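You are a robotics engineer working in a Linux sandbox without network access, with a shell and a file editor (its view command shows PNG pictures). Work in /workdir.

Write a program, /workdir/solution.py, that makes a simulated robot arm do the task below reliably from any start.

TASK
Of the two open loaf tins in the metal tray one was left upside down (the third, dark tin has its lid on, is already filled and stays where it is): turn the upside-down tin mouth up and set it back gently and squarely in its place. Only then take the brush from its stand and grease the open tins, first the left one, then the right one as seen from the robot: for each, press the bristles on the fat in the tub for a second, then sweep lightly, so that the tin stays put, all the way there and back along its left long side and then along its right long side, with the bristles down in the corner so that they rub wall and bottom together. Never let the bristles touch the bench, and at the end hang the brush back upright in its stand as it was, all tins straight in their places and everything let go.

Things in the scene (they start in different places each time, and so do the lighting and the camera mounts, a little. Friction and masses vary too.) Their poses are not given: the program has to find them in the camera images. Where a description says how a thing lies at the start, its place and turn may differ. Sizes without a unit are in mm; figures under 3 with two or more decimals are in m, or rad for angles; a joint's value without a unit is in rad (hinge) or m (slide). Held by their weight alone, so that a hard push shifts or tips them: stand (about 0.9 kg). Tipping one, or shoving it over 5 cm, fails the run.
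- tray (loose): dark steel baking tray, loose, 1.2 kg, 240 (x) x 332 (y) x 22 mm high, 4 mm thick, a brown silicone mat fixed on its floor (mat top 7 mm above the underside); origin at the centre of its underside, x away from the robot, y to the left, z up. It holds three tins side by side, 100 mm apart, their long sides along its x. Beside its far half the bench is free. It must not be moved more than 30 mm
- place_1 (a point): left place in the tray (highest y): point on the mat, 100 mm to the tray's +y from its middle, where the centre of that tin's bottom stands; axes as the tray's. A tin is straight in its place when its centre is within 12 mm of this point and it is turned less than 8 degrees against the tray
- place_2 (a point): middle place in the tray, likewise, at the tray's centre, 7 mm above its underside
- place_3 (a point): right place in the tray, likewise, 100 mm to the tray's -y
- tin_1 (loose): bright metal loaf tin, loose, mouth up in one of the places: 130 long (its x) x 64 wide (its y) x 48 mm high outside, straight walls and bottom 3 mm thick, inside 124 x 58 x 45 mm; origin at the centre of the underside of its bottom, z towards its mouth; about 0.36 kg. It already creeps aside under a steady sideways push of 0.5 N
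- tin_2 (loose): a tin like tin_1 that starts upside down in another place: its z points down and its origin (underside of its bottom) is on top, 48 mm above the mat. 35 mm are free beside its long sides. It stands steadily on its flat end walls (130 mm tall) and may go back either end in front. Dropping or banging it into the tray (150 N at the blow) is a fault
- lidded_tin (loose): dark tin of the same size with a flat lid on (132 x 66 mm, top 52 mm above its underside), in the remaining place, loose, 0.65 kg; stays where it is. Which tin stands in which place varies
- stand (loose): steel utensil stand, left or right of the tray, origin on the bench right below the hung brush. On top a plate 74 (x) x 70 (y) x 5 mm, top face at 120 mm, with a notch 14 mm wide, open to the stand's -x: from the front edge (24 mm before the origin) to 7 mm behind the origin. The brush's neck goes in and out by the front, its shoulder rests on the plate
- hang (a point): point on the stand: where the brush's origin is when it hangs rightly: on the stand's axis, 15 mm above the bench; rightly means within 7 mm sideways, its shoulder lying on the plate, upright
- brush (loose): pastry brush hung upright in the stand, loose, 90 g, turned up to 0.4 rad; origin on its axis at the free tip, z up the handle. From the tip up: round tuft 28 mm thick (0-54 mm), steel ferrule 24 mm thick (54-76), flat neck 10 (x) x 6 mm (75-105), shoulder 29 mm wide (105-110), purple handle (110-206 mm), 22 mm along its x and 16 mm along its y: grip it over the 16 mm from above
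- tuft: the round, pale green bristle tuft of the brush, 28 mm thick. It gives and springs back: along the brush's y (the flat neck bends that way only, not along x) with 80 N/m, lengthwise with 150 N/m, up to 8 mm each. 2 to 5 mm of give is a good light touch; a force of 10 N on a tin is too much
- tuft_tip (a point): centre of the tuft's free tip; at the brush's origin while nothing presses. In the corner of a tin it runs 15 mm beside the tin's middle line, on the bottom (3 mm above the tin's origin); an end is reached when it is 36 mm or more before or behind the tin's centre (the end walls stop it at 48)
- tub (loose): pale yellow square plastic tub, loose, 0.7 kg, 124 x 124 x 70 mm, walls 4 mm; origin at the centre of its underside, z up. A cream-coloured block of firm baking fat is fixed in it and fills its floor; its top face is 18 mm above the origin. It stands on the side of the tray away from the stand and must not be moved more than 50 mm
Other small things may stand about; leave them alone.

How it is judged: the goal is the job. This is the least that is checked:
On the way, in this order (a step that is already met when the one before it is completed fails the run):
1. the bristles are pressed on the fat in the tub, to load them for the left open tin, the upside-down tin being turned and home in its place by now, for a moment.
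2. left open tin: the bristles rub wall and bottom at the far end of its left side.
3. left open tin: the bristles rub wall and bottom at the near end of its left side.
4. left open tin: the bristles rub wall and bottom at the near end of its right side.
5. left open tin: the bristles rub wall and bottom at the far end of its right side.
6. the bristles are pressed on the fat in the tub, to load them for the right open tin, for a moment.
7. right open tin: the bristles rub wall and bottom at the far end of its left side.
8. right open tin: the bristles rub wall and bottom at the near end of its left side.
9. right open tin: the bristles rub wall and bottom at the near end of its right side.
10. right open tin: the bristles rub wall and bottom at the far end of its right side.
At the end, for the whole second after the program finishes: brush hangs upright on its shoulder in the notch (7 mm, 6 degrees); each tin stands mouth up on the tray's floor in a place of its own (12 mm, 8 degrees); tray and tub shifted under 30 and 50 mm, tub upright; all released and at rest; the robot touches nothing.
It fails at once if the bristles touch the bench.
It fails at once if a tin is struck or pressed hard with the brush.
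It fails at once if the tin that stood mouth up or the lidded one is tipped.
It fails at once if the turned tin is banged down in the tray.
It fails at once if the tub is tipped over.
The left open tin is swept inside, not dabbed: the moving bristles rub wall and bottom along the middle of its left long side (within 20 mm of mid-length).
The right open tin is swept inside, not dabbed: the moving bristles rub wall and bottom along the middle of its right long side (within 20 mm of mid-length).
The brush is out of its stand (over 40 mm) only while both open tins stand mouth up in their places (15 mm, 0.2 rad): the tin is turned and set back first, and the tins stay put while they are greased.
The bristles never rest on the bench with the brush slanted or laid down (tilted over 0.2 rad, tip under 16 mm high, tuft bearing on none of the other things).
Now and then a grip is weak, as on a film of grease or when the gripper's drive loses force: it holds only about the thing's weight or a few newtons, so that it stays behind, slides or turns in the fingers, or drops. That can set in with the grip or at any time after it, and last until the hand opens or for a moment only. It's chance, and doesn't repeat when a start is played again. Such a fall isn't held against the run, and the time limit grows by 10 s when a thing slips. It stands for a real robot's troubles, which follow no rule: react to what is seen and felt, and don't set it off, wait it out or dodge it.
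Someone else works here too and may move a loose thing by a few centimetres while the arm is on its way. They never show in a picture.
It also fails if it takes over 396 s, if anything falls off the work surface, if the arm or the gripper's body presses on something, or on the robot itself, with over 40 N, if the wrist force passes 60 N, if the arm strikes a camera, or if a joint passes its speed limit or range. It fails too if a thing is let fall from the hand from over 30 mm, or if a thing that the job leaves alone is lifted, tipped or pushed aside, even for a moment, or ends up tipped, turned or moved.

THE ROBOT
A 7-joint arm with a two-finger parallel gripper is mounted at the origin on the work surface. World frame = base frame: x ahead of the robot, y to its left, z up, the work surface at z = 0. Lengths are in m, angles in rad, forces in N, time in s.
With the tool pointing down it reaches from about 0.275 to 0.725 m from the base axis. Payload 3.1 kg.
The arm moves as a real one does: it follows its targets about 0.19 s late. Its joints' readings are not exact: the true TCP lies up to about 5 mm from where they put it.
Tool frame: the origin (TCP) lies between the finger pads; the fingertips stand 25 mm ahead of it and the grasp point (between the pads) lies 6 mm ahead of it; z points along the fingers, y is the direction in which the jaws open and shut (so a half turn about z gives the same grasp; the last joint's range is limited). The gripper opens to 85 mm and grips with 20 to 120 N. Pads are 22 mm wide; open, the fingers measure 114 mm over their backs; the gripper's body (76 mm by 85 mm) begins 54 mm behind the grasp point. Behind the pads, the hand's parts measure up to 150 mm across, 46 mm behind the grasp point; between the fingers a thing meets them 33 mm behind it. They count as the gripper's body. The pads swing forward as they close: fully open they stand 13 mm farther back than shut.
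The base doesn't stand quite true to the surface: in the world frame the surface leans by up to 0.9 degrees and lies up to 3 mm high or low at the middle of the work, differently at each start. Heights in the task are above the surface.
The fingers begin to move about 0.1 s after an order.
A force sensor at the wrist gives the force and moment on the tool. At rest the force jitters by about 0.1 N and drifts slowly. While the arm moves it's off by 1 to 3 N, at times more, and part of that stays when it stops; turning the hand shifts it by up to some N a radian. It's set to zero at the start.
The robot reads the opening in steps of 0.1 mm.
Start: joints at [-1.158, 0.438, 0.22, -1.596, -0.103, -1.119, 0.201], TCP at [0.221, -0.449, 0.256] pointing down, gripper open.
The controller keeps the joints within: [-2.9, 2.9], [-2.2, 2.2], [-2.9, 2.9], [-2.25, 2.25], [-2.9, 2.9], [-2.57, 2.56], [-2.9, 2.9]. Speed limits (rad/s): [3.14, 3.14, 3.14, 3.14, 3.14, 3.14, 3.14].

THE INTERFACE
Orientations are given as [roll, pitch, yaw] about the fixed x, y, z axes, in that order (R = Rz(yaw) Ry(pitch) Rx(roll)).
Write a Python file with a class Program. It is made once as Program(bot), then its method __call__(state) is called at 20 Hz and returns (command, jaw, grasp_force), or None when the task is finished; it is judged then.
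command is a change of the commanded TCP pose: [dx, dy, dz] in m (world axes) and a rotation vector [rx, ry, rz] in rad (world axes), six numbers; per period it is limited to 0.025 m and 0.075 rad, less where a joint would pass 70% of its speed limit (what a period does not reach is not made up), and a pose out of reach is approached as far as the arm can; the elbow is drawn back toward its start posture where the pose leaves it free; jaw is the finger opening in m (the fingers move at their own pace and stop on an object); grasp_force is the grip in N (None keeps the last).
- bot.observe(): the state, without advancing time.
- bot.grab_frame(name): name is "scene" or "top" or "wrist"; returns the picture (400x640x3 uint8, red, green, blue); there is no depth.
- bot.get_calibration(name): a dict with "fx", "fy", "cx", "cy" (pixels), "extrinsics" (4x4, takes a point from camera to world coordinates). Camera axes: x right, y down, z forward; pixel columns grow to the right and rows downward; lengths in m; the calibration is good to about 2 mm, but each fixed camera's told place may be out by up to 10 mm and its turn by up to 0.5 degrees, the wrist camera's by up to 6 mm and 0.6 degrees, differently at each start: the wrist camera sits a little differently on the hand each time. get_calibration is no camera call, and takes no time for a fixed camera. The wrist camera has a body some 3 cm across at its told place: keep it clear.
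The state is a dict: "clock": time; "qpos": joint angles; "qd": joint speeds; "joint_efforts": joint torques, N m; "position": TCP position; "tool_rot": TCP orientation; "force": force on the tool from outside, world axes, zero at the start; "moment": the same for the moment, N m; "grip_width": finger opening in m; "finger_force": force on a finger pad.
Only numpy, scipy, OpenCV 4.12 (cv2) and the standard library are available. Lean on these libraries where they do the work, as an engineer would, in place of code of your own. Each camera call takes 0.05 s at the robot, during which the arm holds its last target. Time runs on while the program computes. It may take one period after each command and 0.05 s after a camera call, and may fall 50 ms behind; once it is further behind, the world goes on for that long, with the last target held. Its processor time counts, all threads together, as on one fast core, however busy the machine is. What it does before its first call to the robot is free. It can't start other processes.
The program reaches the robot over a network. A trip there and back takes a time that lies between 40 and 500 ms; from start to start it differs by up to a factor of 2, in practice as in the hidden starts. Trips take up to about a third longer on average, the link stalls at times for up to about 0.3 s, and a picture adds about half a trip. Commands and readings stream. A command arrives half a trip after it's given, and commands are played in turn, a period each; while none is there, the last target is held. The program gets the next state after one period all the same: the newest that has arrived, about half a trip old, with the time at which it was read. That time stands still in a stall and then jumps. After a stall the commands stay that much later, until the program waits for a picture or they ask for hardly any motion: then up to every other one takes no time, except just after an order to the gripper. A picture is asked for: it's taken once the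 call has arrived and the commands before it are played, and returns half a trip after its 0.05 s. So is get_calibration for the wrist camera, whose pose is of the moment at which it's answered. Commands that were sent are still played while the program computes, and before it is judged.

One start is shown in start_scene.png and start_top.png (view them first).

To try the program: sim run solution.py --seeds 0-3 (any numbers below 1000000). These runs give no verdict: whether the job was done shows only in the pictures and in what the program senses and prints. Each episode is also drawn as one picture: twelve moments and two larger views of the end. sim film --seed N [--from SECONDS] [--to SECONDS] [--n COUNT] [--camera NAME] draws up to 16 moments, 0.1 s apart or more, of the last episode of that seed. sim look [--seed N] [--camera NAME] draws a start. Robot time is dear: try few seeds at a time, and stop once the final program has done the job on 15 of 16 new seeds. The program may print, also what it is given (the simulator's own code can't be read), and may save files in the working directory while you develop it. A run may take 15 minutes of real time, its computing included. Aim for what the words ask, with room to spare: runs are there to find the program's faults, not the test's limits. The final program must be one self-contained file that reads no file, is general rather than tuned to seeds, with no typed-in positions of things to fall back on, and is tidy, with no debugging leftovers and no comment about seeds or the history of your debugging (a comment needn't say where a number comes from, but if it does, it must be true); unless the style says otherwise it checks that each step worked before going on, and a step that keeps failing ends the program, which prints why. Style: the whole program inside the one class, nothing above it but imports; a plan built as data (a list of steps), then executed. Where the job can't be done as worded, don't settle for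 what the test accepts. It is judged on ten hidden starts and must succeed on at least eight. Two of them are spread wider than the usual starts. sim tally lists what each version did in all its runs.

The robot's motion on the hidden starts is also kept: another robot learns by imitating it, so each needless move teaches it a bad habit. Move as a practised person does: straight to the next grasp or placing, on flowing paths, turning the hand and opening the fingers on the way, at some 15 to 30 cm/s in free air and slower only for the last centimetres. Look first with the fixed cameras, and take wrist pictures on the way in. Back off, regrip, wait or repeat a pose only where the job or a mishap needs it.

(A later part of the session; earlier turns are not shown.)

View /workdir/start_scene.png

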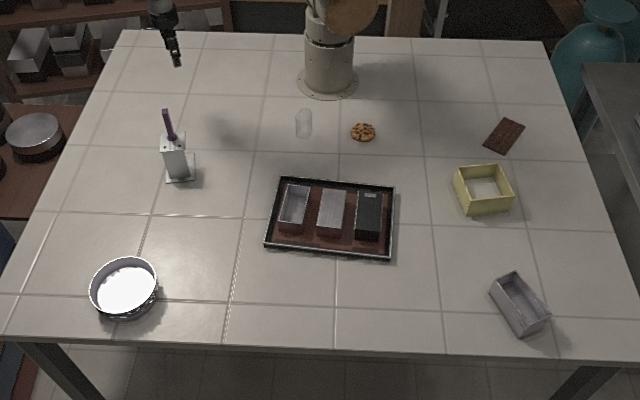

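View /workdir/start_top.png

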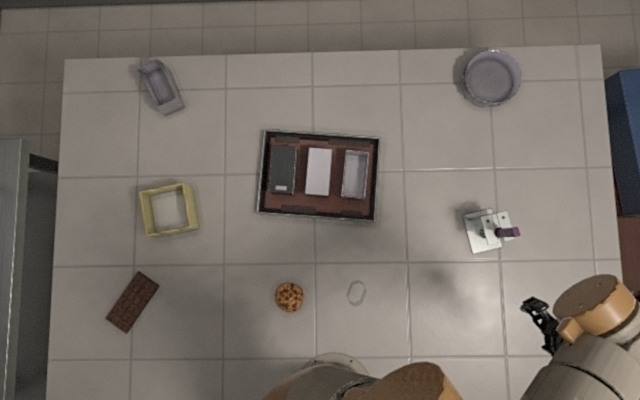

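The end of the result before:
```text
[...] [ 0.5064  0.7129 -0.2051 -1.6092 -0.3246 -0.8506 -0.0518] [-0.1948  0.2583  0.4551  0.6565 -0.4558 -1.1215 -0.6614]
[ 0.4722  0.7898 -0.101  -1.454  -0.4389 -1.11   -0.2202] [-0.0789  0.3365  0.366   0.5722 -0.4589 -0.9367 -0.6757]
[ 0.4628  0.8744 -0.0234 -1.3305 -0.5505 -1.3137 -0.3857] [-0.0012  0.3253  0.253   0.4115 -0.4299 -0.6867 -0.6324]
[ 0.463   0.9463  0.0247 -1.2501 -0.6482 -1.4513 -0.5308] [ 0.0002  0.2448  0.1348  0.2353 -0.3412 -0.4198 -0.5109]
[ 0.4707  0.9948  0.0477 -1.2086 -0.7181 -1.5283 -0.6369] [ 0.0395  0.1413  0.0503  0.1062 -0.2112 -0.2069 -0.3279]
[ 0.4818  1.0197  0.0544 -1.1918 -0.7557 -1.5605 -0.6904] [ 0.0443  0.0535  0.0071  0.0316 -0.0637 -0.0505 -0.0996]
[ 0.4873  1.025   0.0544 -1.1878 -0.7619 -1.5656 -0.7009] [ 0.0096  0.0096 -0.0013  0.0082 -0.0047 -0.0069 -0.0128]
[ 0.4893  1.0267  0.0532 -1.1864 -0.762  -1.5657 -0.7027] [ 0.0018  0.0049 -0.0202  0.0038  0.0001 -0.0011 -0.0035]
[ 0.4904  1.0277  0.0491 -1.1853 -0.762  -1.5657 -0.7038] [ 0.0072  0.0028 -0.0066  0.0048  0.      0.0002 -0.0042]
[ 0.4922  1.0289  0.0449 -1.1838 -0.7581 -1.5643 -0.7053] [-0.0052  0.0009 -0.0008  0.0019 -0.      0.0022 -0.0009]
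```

```bash
cd /workdir; cat > v3.py <<'E'
import pickle,glob,cv2,numpy as np
fs=sorted(glob.glob('data/s_*.pkl'))
D=[pickle.load(open(f,'rb')) for f in fs]
ims=[cv2.resize(d['wrist'][240:400,100:540,::-1],None,fx=1.4,fy=1.4) for d in D[:15]]
cv2.imwrite('pics/m0.png',np.vstack([np.hstack(ims[i*3:i*3+3]) for i in range(5)]))
log,pics=pickle.load(open('data/p2.pkl','rb'))
z=lambda im,x,y,w,h,k:cv2.resize(im[y:y+h,x:x+w,::-1],None,fx=k,fy=k,interpolation=cv2.INTER_CUBIC)
cv2.imwrite('pics/m1.png',np.vstack([np.hstack([z(pics[2]['wrist'],290,80,200,180,4),z(pics[3]['wrist'],200,60,200,180,4)]),np.hstack([z(pics[5]['wrist'],200,180,200,180,4),z(pics[6]['wrist'],200,170,200,180,4)])]))
for d in D[:8]: print(d['wrist_c']['extrinsics'][:3,3],d['st']['position'])
E
python3 v3.py
```

View /workdir/pics/m0.png

View /workdir/pics/m1.png

```text
[ 0.24430566 -0.51661879  0.3679841 ] [ 0.21949154 -0.44514458  0.25079958]
[ 0.24416285 -0.5166783   0.36796777] [ 0.2193649  -0.44520331  0.25078265]
[ 0.24432923 -0.51660967  0.36797115] [ 0.21954275 -0.44514095  0.25079191]
[ 0.24438339 -0.51655783  0.37208821] [ 0.21989716 -0.44589131  0.25437295]
[ 0.24529577 -0.51863405  0.37025552] [ 0.22079943 -0.44752982  0.25247956]
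[ 0.24432567 -0.51660553  0.36799031] [ 0.21950753 -0.44511472  0.25080313]
[ 0.24419129 -0.51666323  0.36797971] [ 0.21938245 -0.44520619  0.25080312]
[ 0.24437602 -0.51658575  0.36797363] [ 0.21954528 -0.44510401  0.2507776 ]
```

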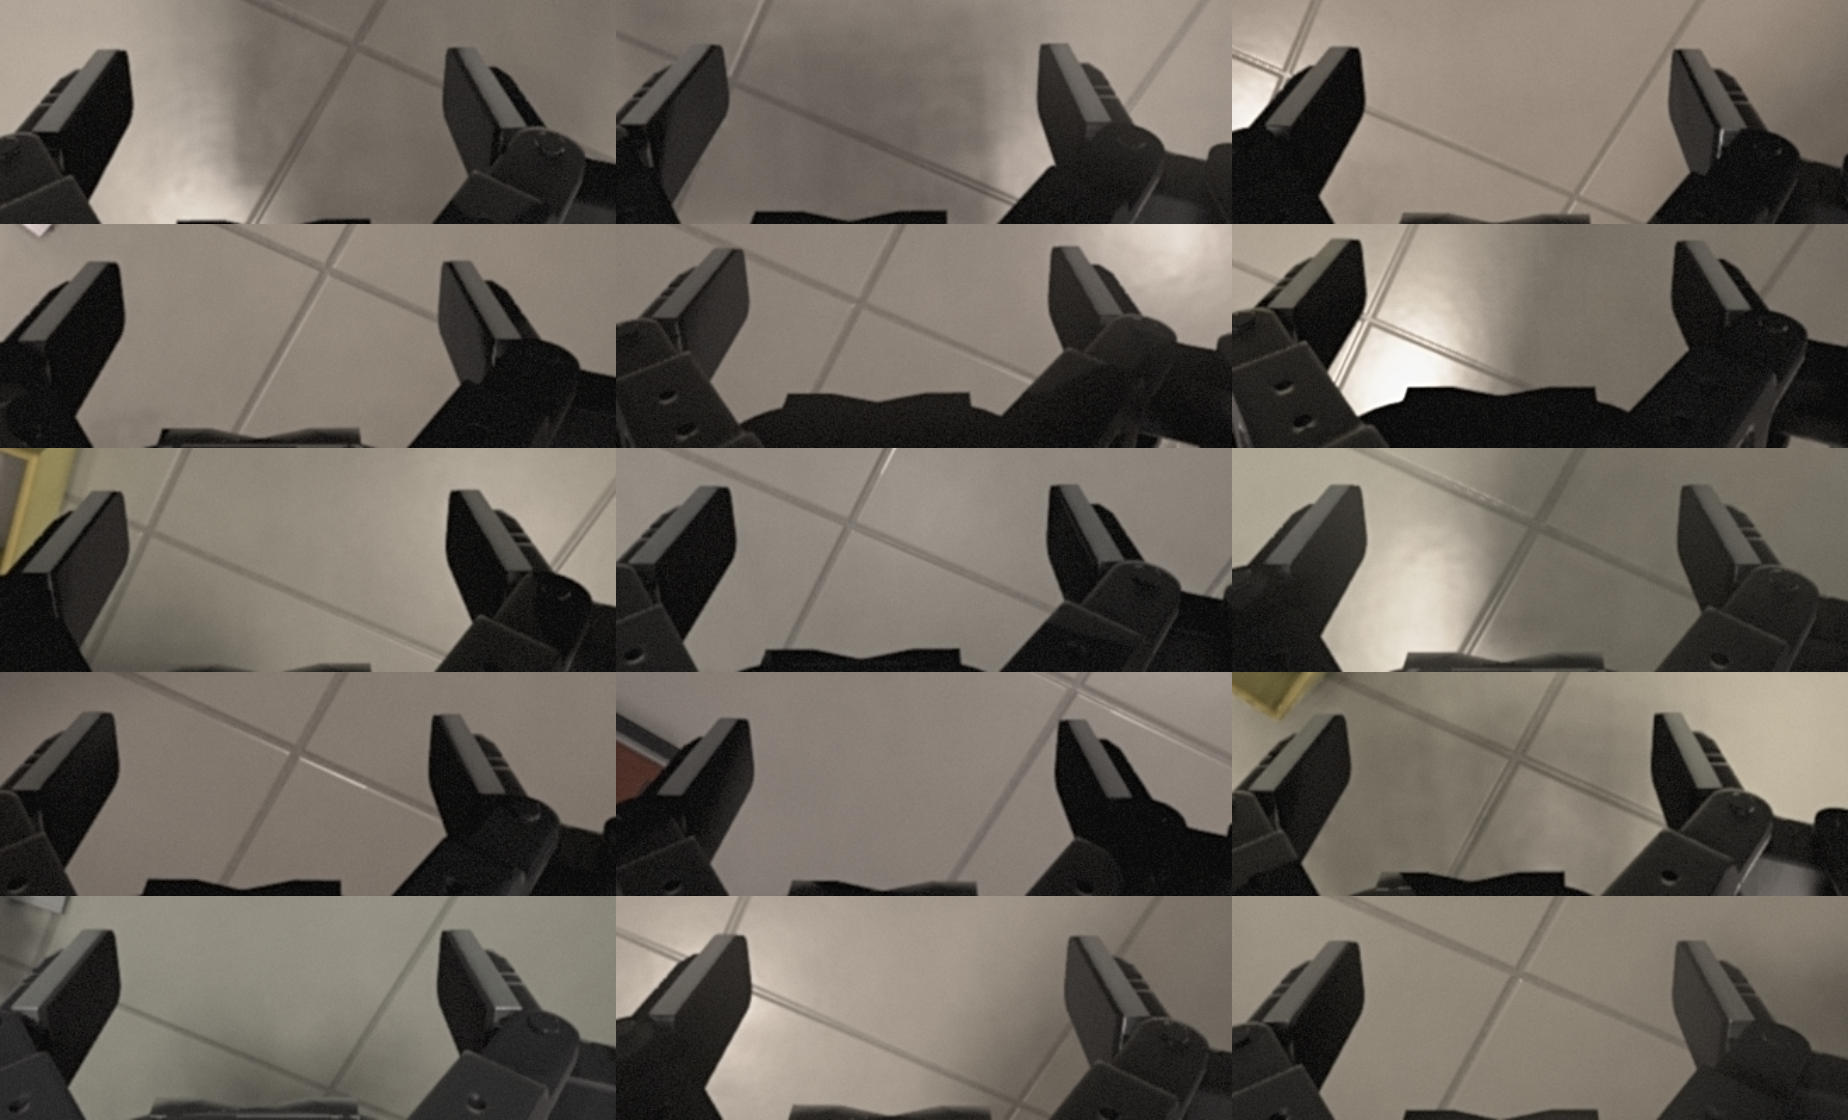

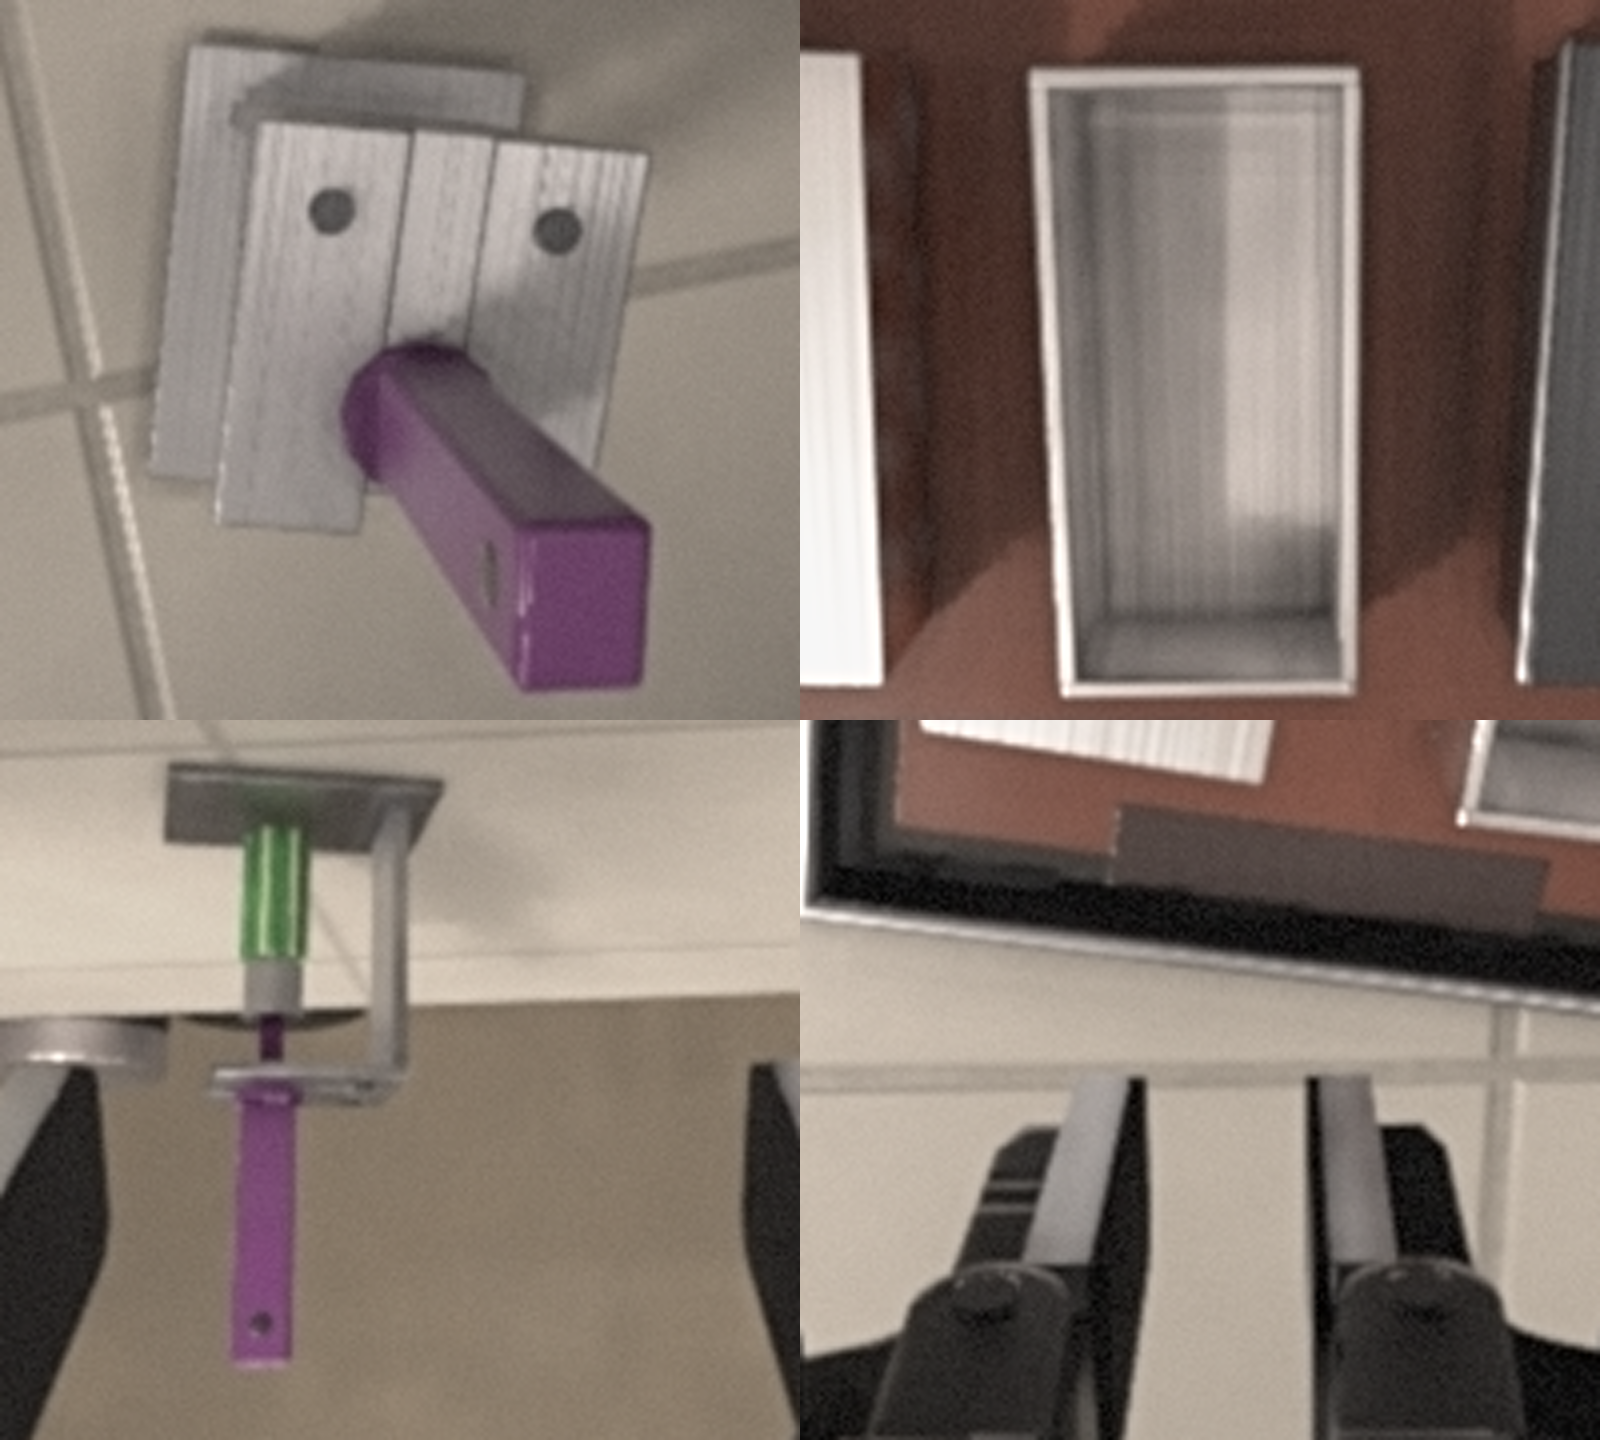

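```bash
cd /workdir; cat > vis.py <<'E'
import itertools
from types import SimpleNamespace as Bag
import cv2
import numpy as np
from scipy.spatial.transform import Rotation

class Vis:
    GREY = (1 / 3, 1 / 3, 1 / 3)
    BLUE = (0.0, 0.3, 0.7)
    PURPLE = (1.0, -2.0, 1.0)
    GREEN = (-1.5, 2.0, -0.5)
    YELLOW = (0.0, 1.5, -1.5)

    @staticmethod
    def pose(xyz=(0, 0, 0), yaw=0.0, pitch=0.0, roll=0.0):
        T = np.eye(4)
        T[:3, :3] = Rotation.from_euler("xyz", [roll, pitch, yaw]).as_matrix()
        T[:3, 3] = xyz
        return T

    @staticmethod
    def apply(T, points):
        return np.asarray(points) @ T[:3, :3].T + T[:3, 3]

    @staticmethod
    def heading(T):
        return np.arctan2(T[1, 0], T[0, 0])

    @staticmethod
    def box(xs, ys, zs):
        return np.array(list(itertools.product(xs, ys, zs)), float) / 1000

    @staticmethod
    def drum(radius, zs, x=0.0, y=0.0):
        angles = np.linspace(0, 2 * np.pi, 20, endpoint=False)
        return np.array([(x + radius * np.cos(a), y + radius * np.sin(a), z) for z in zs for a in angles]) / 1000

    def project(self, view, points):
        p = (points - view.T[:3, 3]) @ view.T[:3, :3]
        return p[..., :2] / np.maximum(p[..., 2:], 0.01) * view.f + view.c

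    def cover(self, view, solids, grow=3):
        mask = np.zeros(view.image.shape[:2], np.uint8)
        for solid in solids:
            cv2.fillConvexPoly(mask, cv2.convexHull(self.project(view, solid).round().astype(np.int32)), 1)
        return cv2.dilate(mask, np.ones((2 * grow + 1,) * 2, np.uint8))

    def outline(self, view, parts, T, hidden, spacing=4.0):
        """Visible points on the outlines of convex parts: object point, image normal, colour, polarity."""
        rows = []
        for corners, colour, polarity in parts:
            px = self.project(view, self.apply(T, corners))
            ring = cv2.convexHull(px.astype(np.float32), returnPoints=False).ravel()
            for a, b in zip(ring, np.roll(ring, -1)):
                along = px[b] - px[a]
                length = np.hypot(*along)
                count = int(np.clip(length / spacing, 1, 60))
                t = (np.arange(count)[:, None] + 0.5) / count
                normal = np.array([along[1], -along[0]]) / max(length, 1e-6)
                rows.append(np.hstack([corners[a] + t * (corners[b] - corners[a]),
                                       np.tile([*normal, *colour, polarity], (count, 1))]))
        rows = np.vstack(rows)
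        u, v = self.project(view, self.apply(T, rows[:, :3])).round().astype(int).T
        h, w = hidden.shape
        seen = (u > 3) & (u < w - 4) & (v > 3) & (v < h - 4)
        seen[seen] = hidden[v[seen], u[seen]] == 0
        return rows[seen]

    def contrast(self, view, px, rows, offsets):
        """Edge strength at each outline point, for each offset along its normal."""
        normal = rows[:, None, 3:5]
        tangent = normal[..., ::-1] * (1, -1)
        gx = gy = 0
        at = (px[:, None] + offsets[None, :, None] * normal)
        slope = 0
        for shift in (-1.3, 0.0, 1.3):
            grid = (at + shift * tangent).astype(np.float32)
            gx, gy = (cv2.remap(g, grid, None, cv2.INTER_CUBIC) for g in view.gradient)
            slope = slope - (gx * normal[..., :1] + gy * normal[..., 1:]) / 3
        signed = np.einsum("nkc,nc->nk", slope, rows[:, 5:8]) * rows[:, 8:]
        return np.where(rows[:, 8:] == 0, np.sqrt((slope ** 2).mean(2)), signed)

    def fit(self, views, parts, T, spread, reach=(6, 4, 2.5, 2), solids=()):
        """Pull a pose onto the image edges. spread: prior deviation of (x, y, z, rx, ry, rz)."""
        hidden = [view.hidden | self.cover(view, solids) for view in views]
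        start, x = T, np.zeros(6)
        def moved(x):
            M = np.eye(4)
            M[:3, :3] = Rotation.from_rotvec(x[3:]).as_matrix() @ start[:3, :3]
            M[:3, 3] = start[:3, 3] + x[:3]
            return M
        self.dbg=[]
        for radius in reach:
            T = moved(x)
            offsets = np.arange(-radius, radius + 0.1, 0.5)
            gaps, slopes, weights = [], [], []
            self.dbg=[]
            for view, mask in zip(views, hidden):
                rows = self.outline(view, parts(view, T) if callable(parts) else parts, T, mask)
                if len(rows) == 0:
                    continue
                px = self.project(view, self.apply(T, rows[:, :3]))
                edge = self.contrast(view, px, rows, offsets)
                peaks = (edge[:, 1:-1] >= edge[:, :-2]) & (edge[:, 1:-1] >= edge[:, 2:])
                best = np.argmax(peaks * edge[:, 1:-1] * np.exp(-0.7 * (offsets[1:-1] / radius) ** 2), 1)
                i = np.arange(len(rows))
                lo, mid, hi = edge[i, best], edge[i, best + 1], edge[i, best + 2]
                gaps.append(offsets[best + 1] + 0.25 * np.clip((hi - lo) / np.maximum(2 * mid - lo - hi, 1e-6), -1, 1))
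                weights.append(peaks[i, best] * np.clip((mid - 0.012) / 0.04, 0, 1))
                slopes.append(np.stack([((self.project(view, self.apply(moved(x + 1e-5 * e), rows[:, :3])) - px)
                                         * rows[:, 3:5]).sum(1) / 1e-5 for e in np.eye(6)], 1))
                self.dbg.append((view,px,px+gaps[-1][:,None]*rows[:,3:5],weights[-1]))
            if not gaps:
                return T, 0.0
            gap, J, weight = np.concatenate(gaps), np.vstack(slopes), np.concatenate(weights)
            prior = np.diag(1 / np.square(spread))
            step = np.zeros(6)
            for scale in (radius / 2, radius / 3, radius / 4, radius / 5):
                w = weight / (1 + ((gap - J @ step) / scale) ** 2)
                step = np.linalg.solve(J.T * w @ J + prior, J.T * w @ gap - prior @ x)
            x = x + step
        return moved(x), float(np.mean((weight > 0.2) & (np.abs(gap - J @ step) < 1.0)))

    def flatten(self, view, T, half, cell, image=None):
        """The picture redrawn on the x-y plane of T: rows along x, columns along y."""
        n = np.round(np.asarray(half) / cell).astype(int)
        to_camera = np.linalg.inv(view.T) @ T
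        K = np.array([[view.f[0], 0, view.c[0]], [0, view.f[1], view.c[1]], [0, 0, 1]])
        H = K @ to_camera[:3, [1, 0, 3]] @ np.array([[cell, 0, -n[1] * cell], [0, cell, -n[0] * cell], [0, 0, 1]])
        return cv2.warpPerspective(view.image if image is None else image, H, tuple(2 * n[::-1] + 1),
                                   flags=cv2.INTER_LINEAR | cv2.WARP_INVERSE_MAP, borderMode=cv2.BORDER_REPLICATE)

    def search(self, view, parts, T, span, turns, cell, solids=()):
        """Best place and turn of level, flat parts within span of T, by matching their edges."""
        height = parts[0][0][0, 2]
        size = np.abs(np.vstack([p[0] for p in parts])[:, :2]).max(0) + 3 * cell
        n = np.round(size / cell).astype(int)
        colour = np.array(parts[0][1], np.float32)
        stencil = np.zeros((2, 2 * n[0] + 1, 2 * n[1] + 1), np.float32)
        for corners, _, polarity in parts:
            fine = np.zeros(np.array(stencil.shape[1:]) * 4, np.uint8)
            hull = cv2.convexHull(((corners[:, 1::-1] / cell + n[::-1]) * 4 + 1.5).round().astype(np.int32))
            shape = cv2.resize(cv2.fillConvexPoly(fine, hull, 255), stencil.shape[:0:-1], interpolation=cv2.INTER_AREA)
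            slope = np.array(np.gradient(shape.astype(np.float32) / 255))
            stencil += slope * polarity if polarity else np.abs(slope)
        plane = cv2.GaussianBlur(view.image @ colour, (0, 0), 0.8)
        free = 1 - (view.hidden | self.cover(view, solids)).astype(np.float32)
        best = (-np.inf, T)
        for turn in turns:
            frame = T @ self.pose((0, 0, height), turn)
            half = (n + np.round(np.asarray(span) / cell)) * cell
            slope = np.array(np.gradient(self.flatten(view, frame, half, cell, plane)))
            slope = np.tanh(slope / 0.05) * self.flatten(view, frame, half, cell, free)
            if not parts[0][2]:
                slope = np.abs(slope) - 0.5 * np.abs(slope[::-1])
            score = sum(cv2.matchTemplate(s, t, cv2.TM_CCORR) for s, t in zip(slope, stencil)) / np.abs(stencil).sum()
            score = cv2.GaussianBlur(score, (0, 0), 0.7)
            at = np.array(np.unravel_index(score.argmax(), score.shape))
            if score.max() > best[0]:
                best = (score.max(), frame @ self.pose((*((at - np.array(score.shape) // 2) * cell), -height)))
        return best[1], best[0]

    def make_view(self, picture, cal, T, white):
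        image = picture.astype(np.float32) / white.astype(np.float32)
        return Bag(image=image, T=T, f=np.array([cal["fx"], cal["fy"]]), c=np.array([cal["cx"], cal["cy"]]),
                   gradient=[cv2.Sobel(image, -1, dx, 1 - dx, scale=0.125) for dx in (1, 0)],
                   hidden=np.zeros(image.shape[:2], np.uint8))

def draw(dbg,k=3,pad=25,size=None):
    out=[]
    for view,px,e,w in dbg:
        im=cv2.resize((view.image[:,:,::-1]*150).clip(0,255).astype(np.uint8),None,fx=k,fy=k,interpolation=cv2.INTER_CUBIC)
        for p,q,ww in zip(px,e,w):
            cv2.circle(im,tuple(((p+.5)*k-.5).round().astype(int)),1,(0,255,0) if ww>.2 and np.hypot(*(p-q))<1 else (0,0,255),-1)
        lo=np.maximum((px.min(0)-pad)*k,0).astype(int);hi=((px.max(0)+pad)*k).astype(int)
        c=im[lo[1]:hi[1],lo[0]:hi[0]]
        out.append(c)
    return out
def sheet(ims,fn,cols,cw=400,ch=300):
    rows=-(-len(ims)//cols);S=np.zeros((rows*ch,cols*cw,3),np.uint8)
    for i,im in enumerate(ims):
        s=min(cw/im.shape[1],ch/im.shape[0]);r=cv2.resize(im,None,fx=s*.995,fy=s*.995,interpolation=cv2.INTER_AREA if s<1 else cv2.INTER_CUBIC)
        S[i//cols*ch:i//cols*ch+r.shape[0],i%cols*cw:i%cols*cw+r.shape[1]]=r
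    cv2.imwrite(fn,S)
E
cat > t1.py <<'E'
import pickle,glob,time
from vis import *
np.set_printoptions(precision=1,suppress=True,linewidth=200)
V=Vis();box=V.box
D=[pickle.load(open(f,'rb')) for f in sorted(glob.glob('data/s_*.pkl'))]
ims=[];X=[];ims2=[]
for i,d in enumerate(D):
    white=np.median(d['top'][100:300,100:540].reshape(-1,3),0)
    top=V.make_view(d['top'],d['top_c'],d['top_c']['extrinsics'],white)
    sc=V.make_view(d['scene'],d['scene_c'],d['scene_c']['extrinsics'],white)
    t=time.time()
    tray=[(box((-118,118),(-164,164),(22,)),V.BLUE,-1)]
    T,s=V.search(top,tray,V.pose((0.56,0,0)),(0.2,0.25),np.arange(-.6,.61,.04),0.004)
    T,q=V.fit([top],tray,T,[.02,.02,.001,.003,.003,.1],reach=(3,2,2))
    tub=[(box((-62,62),(-62,62),(70,)),V.YELLOW,1),(box((-54,54),(-54,54),(70,)),V.YELLOW,-0.5)]
    U,s2=V.search(top,tub,V.pose((0.5,0,0)),(0.55,0.55),np.arange(-.78,.78,.13),0.005)
    U,q2=V.fit([top],[(box((-62,62),(-62,62),(0,70)),V.YELLOW,1)],U,[.02,.02,.001,.003,.003,.1],reach=(3,2,2))
    ims2+=draw(V.dbg)
    st=d['st'];tool=V.pose(st['position'],*st['tool_rot'][::-1])
    M=np.linalg.inv(tool)@d['wrist_c']['extrinsics']
    w=V.make_view(d['wrist'],d['wrist_c'],M,np.median(d['wrist'].reshape(-1,3),0))
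    h=st['grip_width']*500
    pads=[(box((-11,11),(s*h,s*(h+7)),(-25,12)),V.GREY,-1) for s in (1,-1)]
    F,q3=V.fit([w],pads,np.eye(4),[.005]*3+[.003]*3,reach=(18,12,8,5,3,2),solids=[box((-20,20),(s*(h+5),s*90),(-60,5)) for s in (1,-1)]+[box((-20,20),(-90,90),(-60,-22))])
    ims+=draw(V.dbg);X.append(F[:3,3]*1e3)
    print(i,T[:3,3]*1e3,'%.2f %.2f %.2f'%(V.heading(T),s,q),U[:3,3]*1e3,'%.2f %.2f'%(s2,q2),F[:3,3]*1e3,Rotation.from_matrix(F[:3,:3]).as_rotvec()*1e3,'%.2f'%q3,'%.2f'%(time.time()-t))
print(np.mean(X,0),np.std(X,0))
sheet(ims[:10],'pics/m0.png',2,900,300);sheet(ims2,'pics/m1.png',6,250,250)
E
python3 t1.py
```

View /workdir/pics/m0.png

```text
0 [612.  -53.7  -0.7] -0.16 0.90 1.00 [404.4 352.9   0. ] 0.55 0.59 [-5.   2.5 -4.1] [ 0.2 -0.  -0.4] 1.00 0.23
1 [578.7  29.   -0.2] 0.15 0.88 0.58 [479.9 487.3   0.1] 0.53 0.85 [-6.3 -1.5  1.6] [ 0.3 -0.  -0.5] 0.54 0.16
2 [679.8  19.6  -0.6] -0.13 0.88 1.00 [ 495.  -279.7    0. ] 0.53 0.66 [-5.6  1.7 -1.8] [-0.2 -0.   0.4] 0.67 0.13
3 [649.6  19.   -0.7] 0.03 0.81 1.00 [536.6 404.    0. ] 0.54 0.89 [-1.4  0.9 -4.5] [ 0.2  0.  -0.3] 1.00 0.17
4 [652.7 -73.   -0.4] -0.16 0.80 0.54 [463.3 308.6   0. ] 0.56 0.66 [-0.5  0.8  2.7] [ 0.5  0.  -1.1] 0.89 0.14
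5 [548.7 -64.4  -0.2] -0.08 0.91 0.62 [ 451.8 -416.5    0.1] 0.54 0.74 [2.4 2.3 0.8] [-0.4  0.   0.8] 0.86 0.16
6 [528.4  83.8  -0.5] -0.03 0.80 0.85 [ 390.  -264.9    0. ] 0.49 0.68 [-2.1  2.5 -6.2] [ 0.1  0.  -0.2] 1.00 0.13
7 [561.5 -23.8  -0.7] -0.08 0.86 0.76 [540.7 261.3  -0. ] 0.54 0.50 [-2.1 -0.9 -3.4] [ 0.4  0.  -0.7] 0.89 0.16
8 [577.3  21.4  -0.5] 0.08 0.88 0.71 [593.3 304.4   0.1] 0.57 0.73 [-1.9  3.2 -3.2] [-0.2  0.   0.4] 0.85 0.13
9 [632.1 107.4  -0.7] 0.09 0.89 0.82 [ 570.2 -314.8    0. ] 0.53 0.69 [-3.3 -1.2 -3.1] [-0.4  0.   0.9] 0.89 0.16
10 [443.6 -74.   -0.4] -0.15 0.72 0.49 [378.  459.5   0.1] 0.56 0.72 [-5.6  2.2 -1.5] [-0.4 -0.   0.6] 0.78 0.14
11 [676.4  53.2  -0.5] -0.12 0.81 0.70 [ 377.6 -372.5    0. ] 0.43 0.53 [-4.6 -2.9  0.1] [ 0.2 -0.  -0.4] 0.85 0.15
12 [681.7 -62.7  -0.5] -0.10 0.75 0.79 [462.2 349.3   0.1] 0.55 0.56 [ 0.2  0.3 -5.5] [-0.1  0.   0.2] 1.00 0.13
13 [660.8  18.8  -0.7] -0.08 0.86 1.00 [ 587.5 -327.4    0.1] 0.50 0.53 [-1.6  3.7 -4.6] [-0.  0.  0.] 0.82 0.16
14 [637.6  46.8  -0.7] 0.12 0.82 1.00 [ 557.6 -315.7    0. ] 0.54 0.98 [-4.1  2.  -3.4] [-0.1 -0.   0.1] 0.89 0.13
15 [553.   11.5  -0.6] -0.14 0.74 0.80 [ 555.7 -435.     0. ] 0.47 0.79 [-2.5 -3.7 -1.7] [ 0. -0.  0.] 0.50 0.16
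16 [621.4   3.7  -0.6] -0.04 0.93 0.94 [ 396.4 -349.9    0.1] 0.55 0.96 [ 1.6 -0.2 -5.4] [-0.3  0.   0.7] 0.92 0.14
17 [611.9  23.7  -0.7] -0.05 0.86 0.97 [ 540.4 -412.4    0. ] 0.54 0.89 [ 5.7 -0.1 -5.2] [-0.   0.   0.1] 0.22 0.16
18 [670.9 114.3  -0.6] -0.14 0.86 0.79 [ 372.  -266.2    0. ] 0.56 0.62 [-4.  -1.9 -0.8] [-0.2 -0.   0.4] 0.91 0.13
19 [490.1 -63.2  -0.3] -0.11 0.73 0.54 [ 392.9 -417.2    0.1] 0.57 0.76 [ 2.4  2.5 -8.6] [-0.   0.   0.1] 0.27 0.16
20 [485.4 -59.8  -0.6] -0.13 0.85 1.00 [396.6 411.9   0. ] 0.50 0.59 [-0.1  1.  -3.1] [-0.2  0.   0.5] 1.00 0.14
21 [583.8 -78.1  -0.4] 0.01 0.91 1.00 [ 345.4 -328.3    0. ] 0.43 0.67 [-1.7  1.  -4.2] [ 0.3  0.  -0.5] 0.89 0.16
22 [590.7  58.2  -0.7] -0.13 0.89 1.00 [462.2 440.    0. ] 0.53 0.63 [-2.7  1.4 -7. ] [-0.1  0.   0.2] 0.83 0.14
23 [ 614.6 -131.7   -0.7] 0.04 0.75 0.78 [ 348.6 -425.2    0.1] 0.47 0.53 [-3.7  1.4 -0.2] [ 0.2 -0.  -0.5] 0.86 0.15
[-1.9  0.7 -3. ] [2.9 1.9 2.7]
```

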